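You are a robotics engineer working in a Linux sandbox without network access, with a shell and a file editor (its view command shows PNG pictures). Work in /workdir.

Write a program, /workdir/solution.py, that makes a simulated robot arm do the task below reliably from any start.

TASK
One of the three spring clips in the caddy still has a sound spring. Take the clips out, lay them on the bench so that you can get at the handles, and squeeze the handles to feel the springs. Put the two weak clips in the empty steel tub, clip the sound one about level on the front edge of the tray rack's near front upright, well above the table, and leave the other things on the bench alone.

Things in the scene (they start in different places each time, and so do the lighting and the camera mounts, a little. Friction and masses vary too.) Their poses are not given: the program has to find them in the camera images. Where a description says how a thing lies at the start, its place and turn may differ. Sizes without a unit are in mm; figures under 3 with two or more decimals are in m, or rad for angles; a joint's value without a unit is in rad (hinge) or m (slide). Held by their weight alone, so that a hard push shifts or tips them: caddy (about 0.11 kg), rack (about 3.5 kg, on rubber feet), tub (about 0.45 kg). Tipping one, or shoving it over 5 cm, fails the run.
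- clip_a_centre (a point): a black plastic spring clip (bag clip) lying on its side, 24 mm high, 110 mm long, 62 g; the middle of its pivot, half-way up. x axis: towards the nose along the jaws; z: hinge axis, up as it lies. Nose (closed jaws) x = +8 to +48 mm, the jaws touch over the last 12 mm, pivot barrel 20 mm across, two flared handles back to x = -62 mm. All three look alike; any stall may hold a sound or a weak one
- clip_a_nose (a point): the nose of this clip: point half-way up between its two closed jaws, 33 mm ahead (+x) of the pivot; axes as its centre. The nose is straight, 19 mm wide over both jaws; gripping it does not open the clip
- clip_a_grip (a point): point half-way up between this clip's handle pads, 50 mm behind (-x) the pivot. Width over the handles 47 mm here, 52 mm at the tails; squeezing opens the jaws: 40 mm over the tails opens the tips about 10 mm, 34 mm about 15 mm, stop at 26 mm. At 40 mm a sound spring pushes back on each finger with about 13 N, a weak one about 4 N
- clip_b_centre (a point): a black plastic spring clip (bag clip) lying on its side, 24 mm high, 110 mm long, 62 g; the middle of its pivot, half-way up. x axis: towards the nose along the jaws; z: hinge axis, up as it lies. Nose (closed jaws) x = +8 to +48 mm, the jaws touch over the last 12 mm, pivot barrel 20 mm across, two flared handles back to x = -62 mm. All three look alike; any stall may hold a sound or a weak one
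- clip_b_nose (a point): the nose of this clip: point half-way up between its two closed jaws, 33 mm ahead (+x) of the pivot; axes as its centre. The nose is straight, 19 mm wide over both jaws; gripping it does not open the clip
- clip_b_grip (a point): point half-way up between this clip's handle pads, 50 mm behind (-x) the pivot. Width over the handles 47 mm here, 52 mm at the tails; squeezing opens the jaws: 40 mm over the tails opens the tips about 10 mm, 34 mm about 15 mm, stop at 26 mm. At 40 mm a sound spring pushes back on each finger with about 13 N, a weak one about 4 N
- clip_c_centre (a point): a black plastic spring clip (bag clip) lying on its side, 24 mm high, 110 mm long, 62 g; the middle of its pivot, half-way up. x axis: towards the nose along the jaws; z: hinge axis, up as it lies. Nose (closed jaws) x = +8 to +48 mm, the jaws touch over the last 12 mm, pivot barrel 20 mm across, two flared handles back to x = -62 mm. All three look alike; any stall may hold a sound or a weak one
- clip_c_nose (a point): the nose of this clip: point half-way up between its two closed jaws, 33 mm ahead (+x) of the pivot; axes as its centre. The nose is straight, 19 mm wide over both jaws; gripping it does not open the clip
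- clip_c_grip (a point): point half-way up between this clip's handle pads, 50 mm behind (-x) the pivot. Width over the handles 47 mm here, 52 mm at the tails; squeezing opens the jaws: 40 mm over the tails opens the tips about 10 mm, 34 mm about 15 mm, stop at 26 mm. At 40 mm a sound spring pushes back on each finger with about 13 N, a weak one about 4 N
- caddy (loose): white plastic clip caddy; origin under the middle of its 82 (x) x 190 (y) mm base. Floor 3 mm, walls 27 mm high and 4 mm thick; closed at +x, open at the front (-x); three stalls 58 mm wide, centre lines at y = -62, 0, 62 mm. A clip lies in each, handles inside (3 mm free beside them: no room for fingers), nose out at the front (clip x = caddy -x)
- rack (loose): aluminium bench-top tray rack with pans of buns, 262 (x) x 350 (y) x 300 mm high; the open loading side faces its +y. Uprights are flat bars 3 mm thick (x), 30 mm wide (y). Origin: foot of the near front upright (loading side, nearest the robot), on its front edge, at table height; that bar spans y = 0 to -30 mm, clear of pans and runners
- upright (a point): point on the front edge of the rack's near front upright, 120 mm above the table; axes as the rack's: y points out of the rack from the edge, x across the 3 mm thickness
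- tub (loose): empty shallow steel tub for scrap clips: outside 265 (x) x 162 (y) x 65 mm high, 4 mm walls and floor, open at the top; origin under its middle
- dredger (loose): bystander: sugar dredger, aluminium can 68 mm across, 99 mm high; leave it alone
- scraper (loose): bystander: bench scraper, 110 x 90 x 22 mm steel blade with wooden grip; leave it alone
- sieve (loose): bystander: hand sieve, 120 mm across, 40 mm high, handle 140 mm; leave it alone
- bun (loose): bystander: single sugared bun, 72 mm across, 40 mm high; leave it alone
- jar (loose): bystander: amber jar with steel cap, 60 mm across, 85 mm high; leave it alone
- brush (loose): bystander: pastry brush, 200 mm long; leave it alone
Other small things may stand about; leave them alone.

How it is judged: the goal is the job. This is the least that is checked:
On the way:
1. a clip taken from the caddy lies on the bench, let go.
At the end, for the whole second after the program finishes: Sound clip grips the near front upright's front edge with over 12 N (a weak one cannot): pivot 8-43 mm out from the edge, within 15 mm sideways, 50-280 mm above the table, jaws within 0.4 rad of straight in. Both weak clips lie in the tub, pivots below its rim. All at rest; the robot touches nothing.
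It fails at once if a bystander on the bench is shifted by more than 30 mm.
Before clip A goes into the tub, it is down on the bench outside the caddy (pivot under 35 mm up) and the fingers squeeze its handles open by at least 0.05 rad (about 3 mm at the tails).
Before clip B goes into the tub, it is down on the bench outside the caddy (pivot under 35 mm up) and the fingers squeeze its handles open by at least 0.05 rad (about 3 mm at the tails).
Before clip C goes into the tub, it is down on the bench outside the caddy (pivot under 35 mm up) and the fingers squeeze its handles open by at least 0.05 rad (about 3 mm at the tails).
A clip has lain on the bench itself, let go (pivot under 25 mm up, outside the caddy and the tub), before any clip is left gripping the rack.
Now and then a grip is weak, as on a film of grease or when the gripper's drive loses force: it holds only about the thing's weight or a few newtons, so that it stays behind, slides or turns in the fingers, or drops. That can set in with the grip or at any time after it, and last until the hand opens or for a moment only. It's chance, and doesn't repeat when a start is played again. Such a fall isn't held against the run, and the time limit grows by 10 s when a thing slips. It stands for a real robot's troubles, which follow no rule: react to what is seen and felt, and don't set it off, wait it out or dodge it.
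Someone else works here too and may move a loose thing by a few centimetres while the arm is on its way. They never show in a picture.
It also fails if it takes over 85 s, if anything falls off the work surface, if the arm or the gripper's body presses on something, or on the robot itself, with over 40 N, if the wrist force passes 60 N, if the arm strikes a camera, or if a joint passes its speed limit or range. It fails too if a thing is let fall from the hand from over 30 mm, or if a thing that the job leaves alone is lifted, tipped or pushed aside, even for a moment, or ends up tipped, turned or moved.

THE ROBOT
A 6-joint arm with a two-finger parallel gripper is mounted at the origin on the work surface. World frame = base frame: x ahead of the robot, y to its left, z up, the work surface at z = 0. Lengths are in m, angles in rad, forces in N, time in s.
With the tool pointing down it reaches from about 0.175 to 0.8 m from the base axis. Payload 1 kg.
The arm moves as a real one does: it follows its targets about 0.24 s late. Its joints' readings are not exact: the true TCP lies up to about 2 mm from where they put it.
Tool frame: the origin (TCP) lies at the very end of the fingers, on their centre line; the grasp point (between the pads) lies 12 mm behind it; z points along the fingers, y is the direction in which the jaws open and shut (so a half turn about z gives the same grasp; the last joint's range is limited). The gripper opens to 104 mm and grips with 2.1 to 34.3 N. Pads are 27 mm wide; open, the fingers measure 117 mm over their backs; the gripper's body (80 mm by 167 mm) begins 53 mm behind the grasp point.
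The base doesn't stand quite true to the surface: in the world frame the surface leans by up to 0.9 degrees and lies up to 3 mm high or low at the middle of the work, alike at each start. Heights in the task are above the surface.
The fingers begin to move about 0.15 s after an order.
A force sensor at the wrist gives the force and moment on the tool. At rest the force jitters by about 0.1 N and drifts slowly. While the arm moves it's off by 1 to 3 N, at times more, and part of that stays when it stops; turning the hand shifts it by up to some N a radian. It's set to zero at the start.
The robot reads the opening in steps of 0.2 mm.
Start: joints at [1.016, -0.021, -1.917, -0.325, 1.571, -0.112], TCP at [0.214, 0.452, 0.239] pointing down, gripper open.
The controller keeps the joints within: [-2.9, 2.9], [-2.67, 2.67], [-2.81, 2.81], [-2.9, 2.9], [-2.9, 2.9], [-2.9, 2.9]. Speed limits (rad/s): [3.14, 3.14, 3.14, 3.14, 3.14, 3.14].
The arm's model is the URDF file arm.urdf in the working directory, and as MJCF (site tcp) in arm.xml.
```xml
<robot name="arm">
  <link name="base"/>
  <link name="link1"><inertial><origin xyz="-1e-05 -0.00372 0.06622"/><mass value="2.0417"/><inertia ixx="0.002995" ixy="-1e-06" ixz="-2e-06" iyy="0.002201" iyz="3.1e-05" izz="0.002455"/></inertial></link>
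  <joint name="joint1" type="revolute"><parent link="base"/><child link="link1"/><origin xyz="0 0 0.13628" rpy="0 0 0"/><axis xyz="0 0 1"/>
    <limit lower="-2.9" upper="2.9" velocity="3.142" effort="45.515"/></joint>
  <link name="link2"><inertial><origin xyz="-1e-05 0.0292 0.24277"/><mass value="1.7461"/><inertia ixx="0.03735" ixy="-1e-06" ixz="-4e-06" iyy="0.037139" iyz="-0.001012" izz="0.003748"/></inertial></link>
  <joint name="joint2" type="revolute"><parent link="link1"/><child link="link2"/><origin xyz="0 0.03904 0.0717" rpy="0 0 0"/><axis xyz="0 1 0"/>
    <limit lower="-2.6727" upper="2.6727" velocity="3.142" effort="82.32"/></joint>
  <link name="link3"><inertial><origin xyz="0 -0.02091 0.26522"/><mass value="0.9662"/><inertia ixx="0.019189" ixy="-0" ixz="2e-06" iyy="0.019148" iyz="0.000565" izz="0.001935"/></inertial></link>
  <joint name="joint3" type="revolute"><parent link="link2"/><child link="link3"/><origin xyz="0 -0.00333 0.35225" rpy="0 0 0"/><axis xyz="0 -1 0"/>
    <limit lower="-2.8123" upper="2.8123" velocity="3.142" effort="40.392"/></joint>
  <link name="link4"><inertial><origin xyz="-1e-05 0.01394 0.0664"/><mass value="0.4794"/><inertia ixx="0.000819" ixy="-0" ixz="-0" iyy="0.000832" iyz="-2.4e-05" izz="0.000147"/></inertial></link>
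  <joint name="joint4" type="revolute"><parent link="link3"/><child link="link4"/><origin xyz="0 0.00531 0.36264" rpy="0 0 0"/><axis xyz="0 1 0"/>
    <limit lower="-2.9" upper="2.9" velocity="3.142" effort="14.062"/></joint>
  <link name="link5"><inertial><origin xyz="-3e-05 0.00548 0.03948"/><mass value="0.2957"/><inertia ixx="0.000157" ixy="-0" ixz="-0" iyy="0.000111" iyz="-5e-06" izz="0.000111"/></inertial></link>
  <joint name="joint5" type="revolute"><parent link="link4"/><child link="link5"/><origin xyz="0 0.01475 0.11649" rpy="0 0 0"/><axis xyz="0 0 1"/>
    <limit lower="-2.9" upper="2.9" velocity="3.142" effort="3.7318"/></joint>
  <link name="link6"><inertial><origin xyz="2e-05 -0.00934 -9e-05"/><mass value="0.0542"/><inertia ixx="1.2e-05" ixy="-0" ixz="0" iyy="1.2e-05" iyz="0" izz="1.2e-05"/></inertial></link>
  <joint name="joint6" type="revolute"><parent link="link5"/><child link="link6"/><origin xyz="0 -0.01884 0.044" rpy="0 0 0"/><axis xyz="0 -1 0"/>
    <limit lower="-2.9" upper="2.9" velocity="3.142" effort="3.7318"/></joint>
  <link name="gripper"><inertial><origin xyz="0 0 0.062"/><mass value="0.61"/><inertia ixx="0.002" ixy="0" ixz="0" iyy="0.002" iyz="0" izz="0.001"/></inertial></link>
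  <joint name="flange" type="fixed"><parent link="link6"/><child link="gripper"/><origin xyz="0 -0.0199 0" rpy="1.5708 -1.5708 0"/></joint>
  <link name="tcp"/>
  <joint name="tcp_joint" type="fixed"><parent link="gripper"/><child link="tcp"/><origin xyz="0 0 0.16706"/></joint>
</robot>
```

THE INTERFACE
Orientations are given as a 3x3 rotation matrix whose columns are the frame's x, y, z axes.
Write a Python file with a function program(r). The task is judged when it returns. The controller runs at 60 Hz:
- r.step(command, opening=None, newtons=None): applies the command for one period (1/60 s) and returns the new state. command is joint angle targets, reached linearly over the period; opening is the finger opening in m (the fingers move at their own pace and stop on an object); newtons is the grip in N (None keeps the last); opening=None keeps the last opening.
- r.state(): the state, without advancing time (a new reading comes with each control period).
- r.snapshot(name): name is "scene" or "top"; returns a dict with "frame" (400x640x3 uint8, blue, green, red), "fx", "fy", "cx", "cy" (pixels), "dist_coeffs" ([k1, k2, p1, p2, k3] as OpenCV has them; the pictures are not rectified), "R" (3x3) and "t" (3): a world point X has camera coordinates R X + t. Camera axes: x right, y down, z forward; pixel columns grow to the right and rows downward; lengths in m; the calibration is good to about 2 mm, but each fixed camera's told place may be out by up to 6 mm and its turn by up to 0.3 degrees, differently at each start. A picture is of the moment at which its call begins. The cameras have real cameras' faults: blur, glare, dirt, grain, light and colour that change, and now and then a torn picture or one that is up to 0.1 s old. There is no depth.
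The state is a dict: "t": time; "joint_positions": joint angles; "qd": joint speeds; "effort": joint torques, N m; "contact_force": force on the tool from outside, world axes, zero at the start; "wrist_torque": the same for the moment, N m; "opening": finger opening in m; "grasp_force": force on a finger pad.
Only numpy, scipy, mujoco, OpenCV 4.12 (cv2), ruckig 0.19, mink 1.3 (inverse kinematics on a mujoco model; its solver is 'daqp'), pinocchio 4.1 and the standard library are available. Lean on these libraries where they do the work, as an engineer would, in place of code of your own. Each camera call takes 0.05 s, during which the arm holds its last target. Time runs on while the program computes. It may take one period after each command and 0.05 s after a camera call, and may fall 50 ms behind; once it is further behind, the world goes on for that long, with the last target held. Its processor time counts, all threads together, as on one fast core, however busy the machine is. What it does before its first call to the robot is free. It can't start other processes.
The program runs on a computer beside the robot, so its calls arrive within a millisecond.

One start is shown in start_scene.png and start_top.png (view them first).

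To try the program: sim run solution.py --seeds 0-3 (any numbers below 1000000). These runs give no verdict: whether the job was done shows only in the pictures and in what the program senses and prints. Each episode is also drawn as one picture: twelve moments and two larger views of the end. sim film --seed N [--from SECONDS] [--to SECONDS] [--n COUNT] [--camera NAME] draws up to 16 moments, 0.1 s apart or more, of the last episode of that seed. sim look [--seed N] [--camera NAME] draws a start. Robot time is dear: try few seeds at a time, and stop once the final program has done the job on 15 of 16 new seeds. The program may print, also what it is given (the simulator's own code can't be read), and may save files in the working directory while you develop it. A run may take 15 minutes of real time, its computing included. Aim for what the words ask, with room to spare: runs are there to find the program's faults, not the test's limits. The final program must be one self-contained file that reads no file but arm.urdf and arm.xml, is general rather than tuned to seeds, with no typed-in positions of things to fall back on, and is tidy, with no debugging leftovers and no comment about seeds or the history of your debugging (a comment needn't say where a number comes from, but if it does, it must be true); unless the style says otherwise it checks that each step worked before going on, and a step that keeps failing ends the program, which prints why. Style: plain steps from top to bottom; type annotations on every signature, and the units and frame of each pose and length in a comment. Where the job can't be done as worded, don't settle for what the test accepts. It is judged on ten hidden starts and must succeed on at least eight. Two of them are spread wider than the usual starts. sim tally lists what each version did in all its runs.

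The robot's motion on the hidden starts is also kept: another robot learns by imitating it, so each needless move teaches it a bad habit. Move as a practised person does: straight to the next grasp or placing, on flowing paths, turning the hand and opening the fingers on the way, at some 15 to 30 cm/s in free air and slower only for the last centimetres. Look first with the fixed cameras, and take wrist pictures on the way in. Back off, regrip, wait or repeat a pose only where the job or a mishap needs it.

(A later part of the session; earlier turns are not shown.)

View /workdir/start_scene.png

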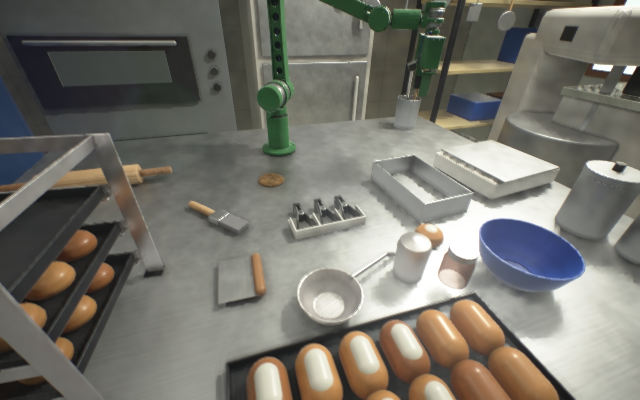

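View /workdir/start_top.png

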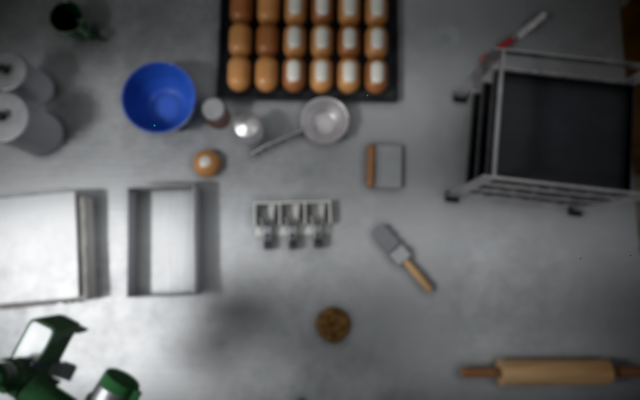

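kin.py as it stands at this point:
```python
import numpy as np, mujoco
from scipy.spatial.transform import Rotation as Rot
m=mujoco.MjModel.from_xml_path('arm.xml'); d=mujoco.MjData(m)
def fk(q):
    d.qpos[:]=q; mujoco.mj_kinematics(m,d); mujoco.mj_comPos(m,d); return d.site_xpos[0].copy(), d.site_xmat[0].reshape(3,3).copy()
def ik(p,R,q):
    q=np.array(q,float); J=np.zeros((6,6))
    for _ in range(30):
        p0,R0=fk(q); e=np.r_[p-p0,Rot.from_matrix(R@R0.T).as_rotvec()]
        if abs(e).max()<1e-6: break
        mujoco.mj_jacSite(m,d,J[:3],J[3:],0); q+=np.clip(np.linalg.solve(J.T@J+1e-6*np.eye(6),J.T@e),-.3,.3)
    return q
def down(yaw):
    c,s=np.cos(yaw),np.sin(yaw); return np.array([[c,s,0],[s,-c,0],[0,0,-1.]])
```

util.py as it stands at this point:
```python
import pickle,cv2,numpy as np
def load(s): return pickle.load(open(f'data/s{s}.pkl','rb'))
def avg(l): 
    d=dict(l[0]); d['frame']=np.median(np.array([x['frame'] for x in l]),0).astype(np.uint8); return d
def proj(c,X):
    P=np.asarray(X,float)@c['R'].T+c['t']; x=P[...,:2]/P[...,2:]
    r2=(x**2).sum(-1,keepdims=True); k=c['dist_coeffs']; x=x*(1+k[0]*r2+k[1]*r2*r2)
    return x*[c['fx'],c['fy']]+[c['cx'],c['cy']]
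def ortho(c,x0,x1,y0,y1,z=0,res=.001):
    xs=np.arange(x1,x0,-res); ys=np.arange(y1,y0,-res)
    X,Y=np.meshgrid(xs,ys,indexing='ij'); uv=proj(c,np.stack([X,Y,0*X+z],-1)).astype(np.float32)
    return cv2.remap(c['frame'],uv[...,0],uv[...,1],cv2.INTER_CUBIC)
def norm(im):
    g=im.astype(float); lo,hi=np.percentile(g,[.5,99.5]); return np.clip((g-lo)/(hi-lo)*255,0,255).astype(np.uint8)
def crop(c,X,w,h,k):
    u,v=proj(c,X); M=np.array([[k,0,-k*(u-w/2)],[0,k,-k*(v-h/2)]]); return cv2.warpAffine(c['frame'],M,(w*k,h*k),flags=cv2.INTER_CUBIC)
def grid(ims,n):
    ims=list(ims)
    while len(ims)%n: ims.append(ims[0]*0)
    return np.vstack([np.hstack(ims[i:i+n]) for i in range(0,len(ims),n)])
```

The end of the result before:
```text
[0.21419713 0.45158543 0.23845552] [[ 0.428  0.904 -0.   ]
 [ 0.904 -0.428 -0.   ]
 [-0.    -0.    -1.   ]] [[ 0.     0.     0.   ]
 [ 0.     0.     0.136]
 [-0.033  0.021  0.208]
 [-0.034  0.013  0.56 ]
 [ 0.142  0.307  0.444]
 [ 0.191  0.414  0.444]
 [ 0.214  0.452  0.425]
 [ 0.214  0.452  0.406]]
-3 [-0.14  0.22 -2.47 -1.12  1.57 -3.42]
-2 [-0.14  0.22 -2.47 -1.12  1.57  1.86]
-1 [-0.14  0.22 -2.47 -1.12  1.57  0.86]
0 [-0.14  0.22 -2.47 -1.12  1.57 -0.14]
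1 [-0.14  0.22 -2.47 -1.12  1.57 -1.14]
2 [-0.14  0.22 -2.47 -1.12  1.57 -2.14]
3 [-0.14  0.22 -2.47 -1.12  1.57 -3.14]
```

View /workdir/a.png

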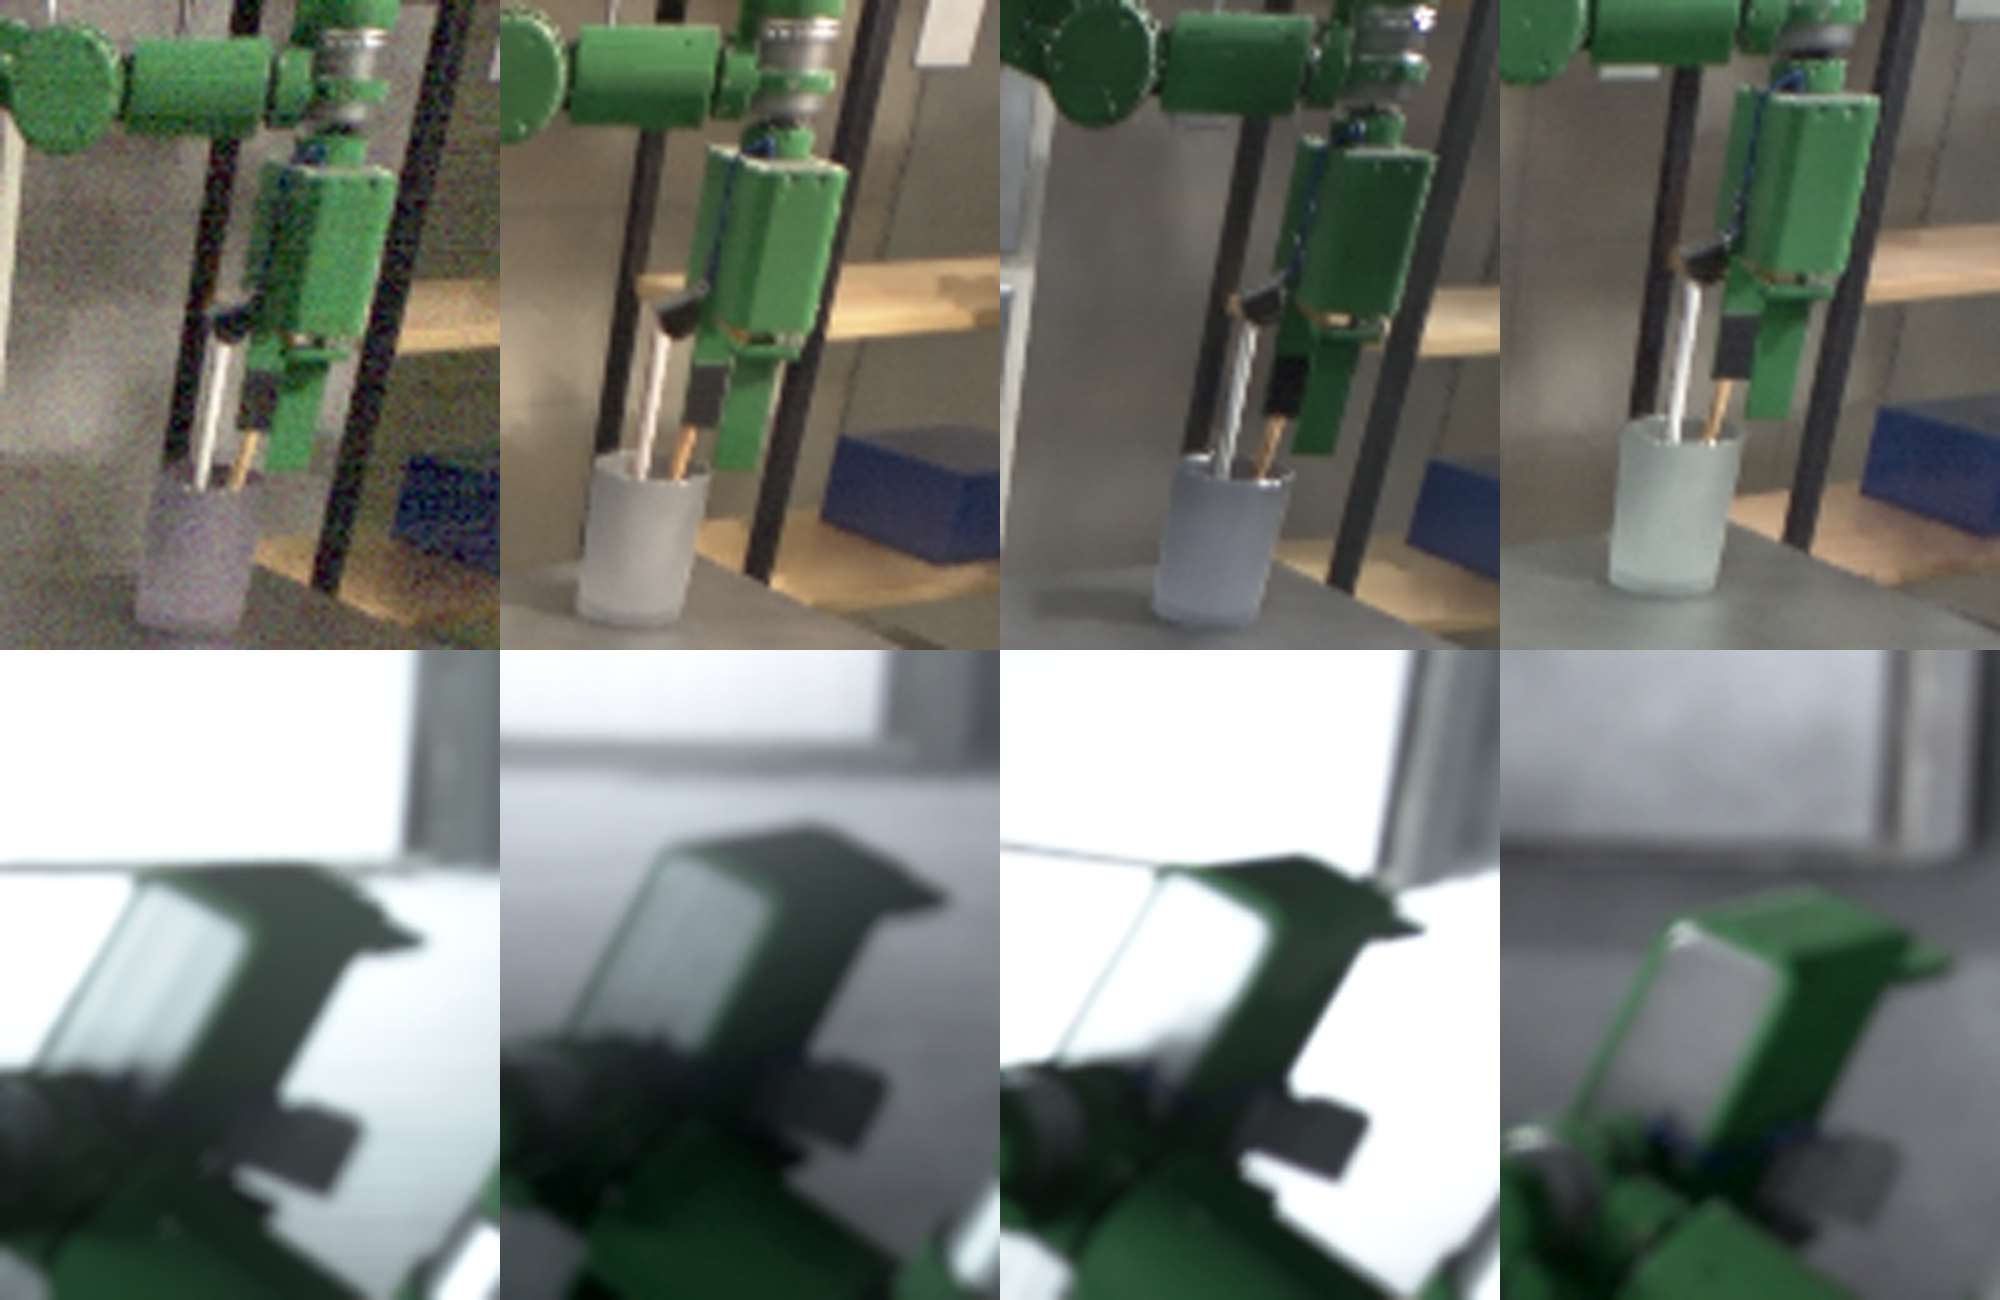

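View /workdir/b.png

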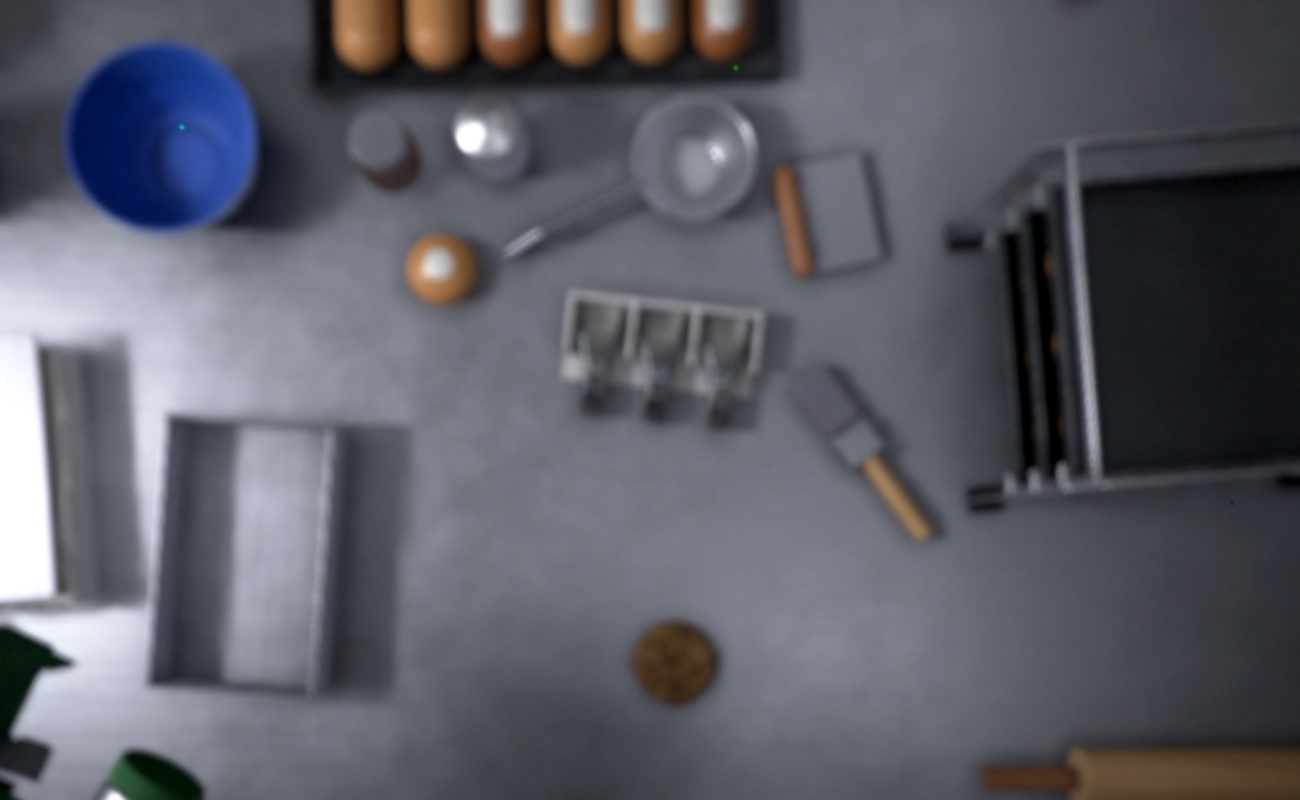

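```bash
cd /workdir; cat > ex1.py <<'E'
import pickle
E
cat kin.py >> ex1.py; cat >> ex1.py <<'E'
def program(r):
    s=r.state(); log=[]; pics=[]
    S=dict(q=s['joint_positions'].copy()); p,R=fk(S['q']); S['x']=np.r_[p,np.arctan2(R[1,0],R[0,0])]
    def step(x,**k):
        S['x']=np.array(x); S['q']=ik(x[:3],down(x[3]),S['q']); s=r.step(S['q'],**k); log.append((np.array(x),S['q'].copy(),s)); return s
    def go(x,T,w=.5,**k):
        a=S['x']; x=np.array(x); n=int(T*60)
        for i in range(1,n+1):
            u=i/n; step(a+(x-a)*(10*u**3-15*u**4+6*u**5),**k)
        for i in range(int(w*60)): s=step(x,**k)
    def snap(): pics.append((r.state(),r.snapshot('scene'),r.snapshot('top')))
    def touch(x,y,yaw):
        go([x,y,.08,yaw],1.3,0); go([x,y,.012,yaw],.8,.4); f0=r.state()['contact_force']; z=.012
        while z>-.015:
            z-=.008/60; s=step([x,y,z,yaw])
            if s['contact_force'][2]-f0[2]>3: break
        print('touch',fk(s['joint_positions'])[0].round(4),round(z,4),(s['contact_force']-f0).round(1))
        go([x,y,.08,yaw],.7,0)
    go([.7,-.08,.25,0.3],2.5); snap()
    go([.7,-.08,.25,1.2],1); snap()
    go([.7,-.08,.25,1.2],.1,1,opening=0.,newtons=20); snap()
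    go([.7,-.08,.25,1.2],.1,1,opening=0.06); 
    go([.7,-.08,.25,1.2],.1,1,opening=0.01); 
    touch(.55,.13,0); touch(.25,.12,0); touch(.4,-.03,0); touch(.22,-.27,0); touch(.55,-.31,0)
    pickle.dump((log,pics),open('ex1.pkl','wb'))
E
sim run ex1.py --seeds 10; ls pics
```

```text
seed 10: ran (36.58 s)
  peaks (forces smoothed over 0.04 s; joint_speed as a share of its limit): {'wrist_N': 21.99, 'joint_speed': 0.95}
  printed:
    touch [ 0.55    0.13   -0.0021] -0.0041 [-2.9 -0.2  4. ]
    touch [ 0.2592  0.1223 -0.0058] -0.0115 [-3.4 -0.6  6.1]
    touch [ 0.4    -0.03   -0.0031] -0.0051 [-3.2  0.9  4.2]
    touch [ 0.22  -0.27  -0.004] -0.006 [-2.4  3.4  6.1]
    touch [ 5.478e-01 -3.151e-01  5.000e-04] -0.0028 [-2.2  1.   3.3]
seed 10 drawn, picture: /workdir/pics/film_27_10.png
1 run
film_27_10.png
look_1.png
look_2.png
look_3.png
look_4.png
```

View /workdir/pics/film_27_10.png

```bash
cd /workdir; python -c "import matplotlib" ; cat > plot.py <<'E'
import cv2,numpy as np
def plot(rows,fn,W=1700,H=190):
    ims=[]
    for name,t,Y in rows:
        Y=np.asarray(Y,float); Y=Y.reshape(len(Y),-1); t=np.asarray(t); im=np.full((H,W,3),255,np.uint8); lo,hi=Y.min(),Y.max()+1e-9
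        X=60+(t-t[0])/(t[-1]-t[0])*(W-70)
        for k in range(int(t[0])+1,int(t[-1])+1):
            x=int(60+(k-t[0])/(t[-1]-t[0])*(W-70)); cv2.line(im,(x,0),(x,H),(225,225,225)); cv2.putText(im,str(k),(x,H-2),0,.35,(0,0,0))
        for v in np.linspace(lo,hi,5):
            y=int(H-12-(v-lo)/(hi-lo)*(H-24)); cv2.line(im,(60,y),(W,y),(225,225,225)); cv2.putText(im,'%.3g'%v,(0,y+4),0,.4,(0,0,0))
        for j in range(Y.shape[1]):
            cv2.polylines(im,[np.c_[X,H-12-(Y[:,j]-lo)/(hi-lo)*(H-24)].astype(np.int32)],0,[(0,0,220),(0,150,0),(220,0,0),(0,0,0),(200,0,200),(0,180,200)][j],1,cv2.LINE_AA)
        cv2.putText(im,name,(70,14),0,.5,(0,0,0)); ims.append(im)
    cv2.imwrite(fn,np.vstack(ims))
E
python -c "
from kin import *; from util import *; from plot import plot
log,pics=pickle.load(open('ex1.pkl','rb'))
t=np.array([l[2]['t'] for l in log]); X=np.array([l[0][:3] for l in log]); P=np.array([fk(l[2]['joint_positions'])[0] for l in log])
g=lambda k:np.array([l[2][k] for l in log])
Q=np.array([l[1] for l in log])
for lag in (12,13,14,15,16): print(lag,np.abs(P[lag:]-X[:-lag]).mean())
plot([('x',t,np.c_[X,P]),('err lag14',t[14:],1000*(P[14:]-X[:-14])),('qerr',t[14:],g('joint_positions')[14:]-Q[:-14]),('F',t,g('contact_force')),('T',t,g('wrist_torque')),('open',t,g('opening')),('gf',t,g('grasp_force'))],'a.png')
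ims=[]
for s,c,tp in pics:
    p,R=fk(s['joint_positions']); ims.append(crop(c,p+[0,0,.08],180,260,3))
for s,c,tp in pics:
    p,R=fk(s['joint_positions']); ims.append(crop(tp,p+[0,0,.08],180,260,3))
cv2.imwrite('b.png',grid(ims,3))
"
```

View /workdir/a.png

View /workdir/b.png

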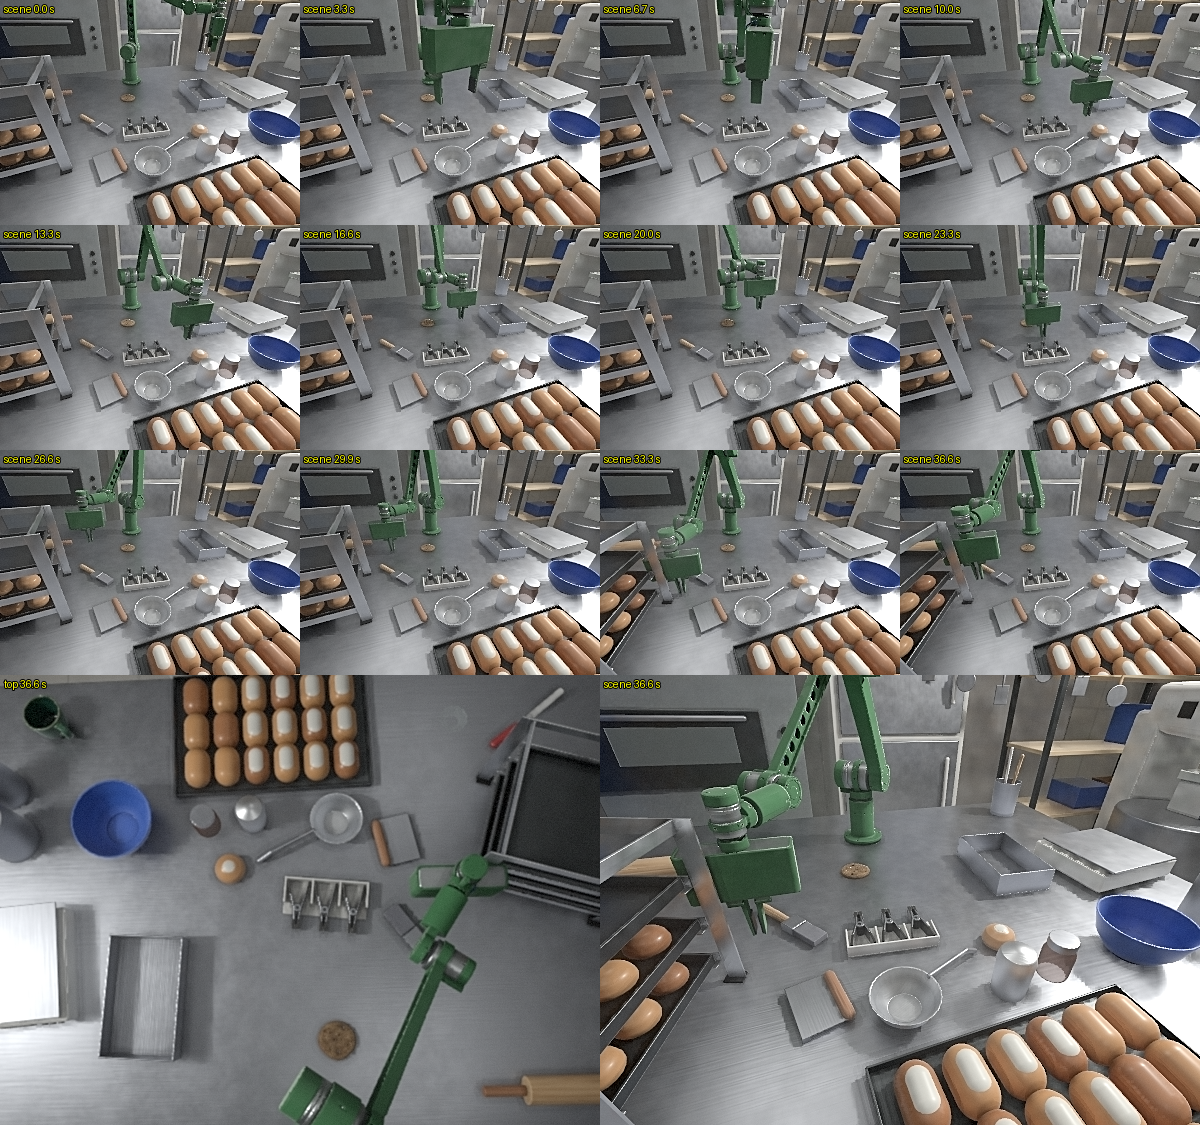

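```text
12 0.0025831583901402377
13 0.0021735549874360525
14 0.002024491226161107
15 0.0021736224804582965
16 0.0025611775013434433
Traceback (most recent call last):
  File "<string>", line 1, in <module>
    import matplotlib
ModuleNotFoundError: No module named 'matplotlib'
```

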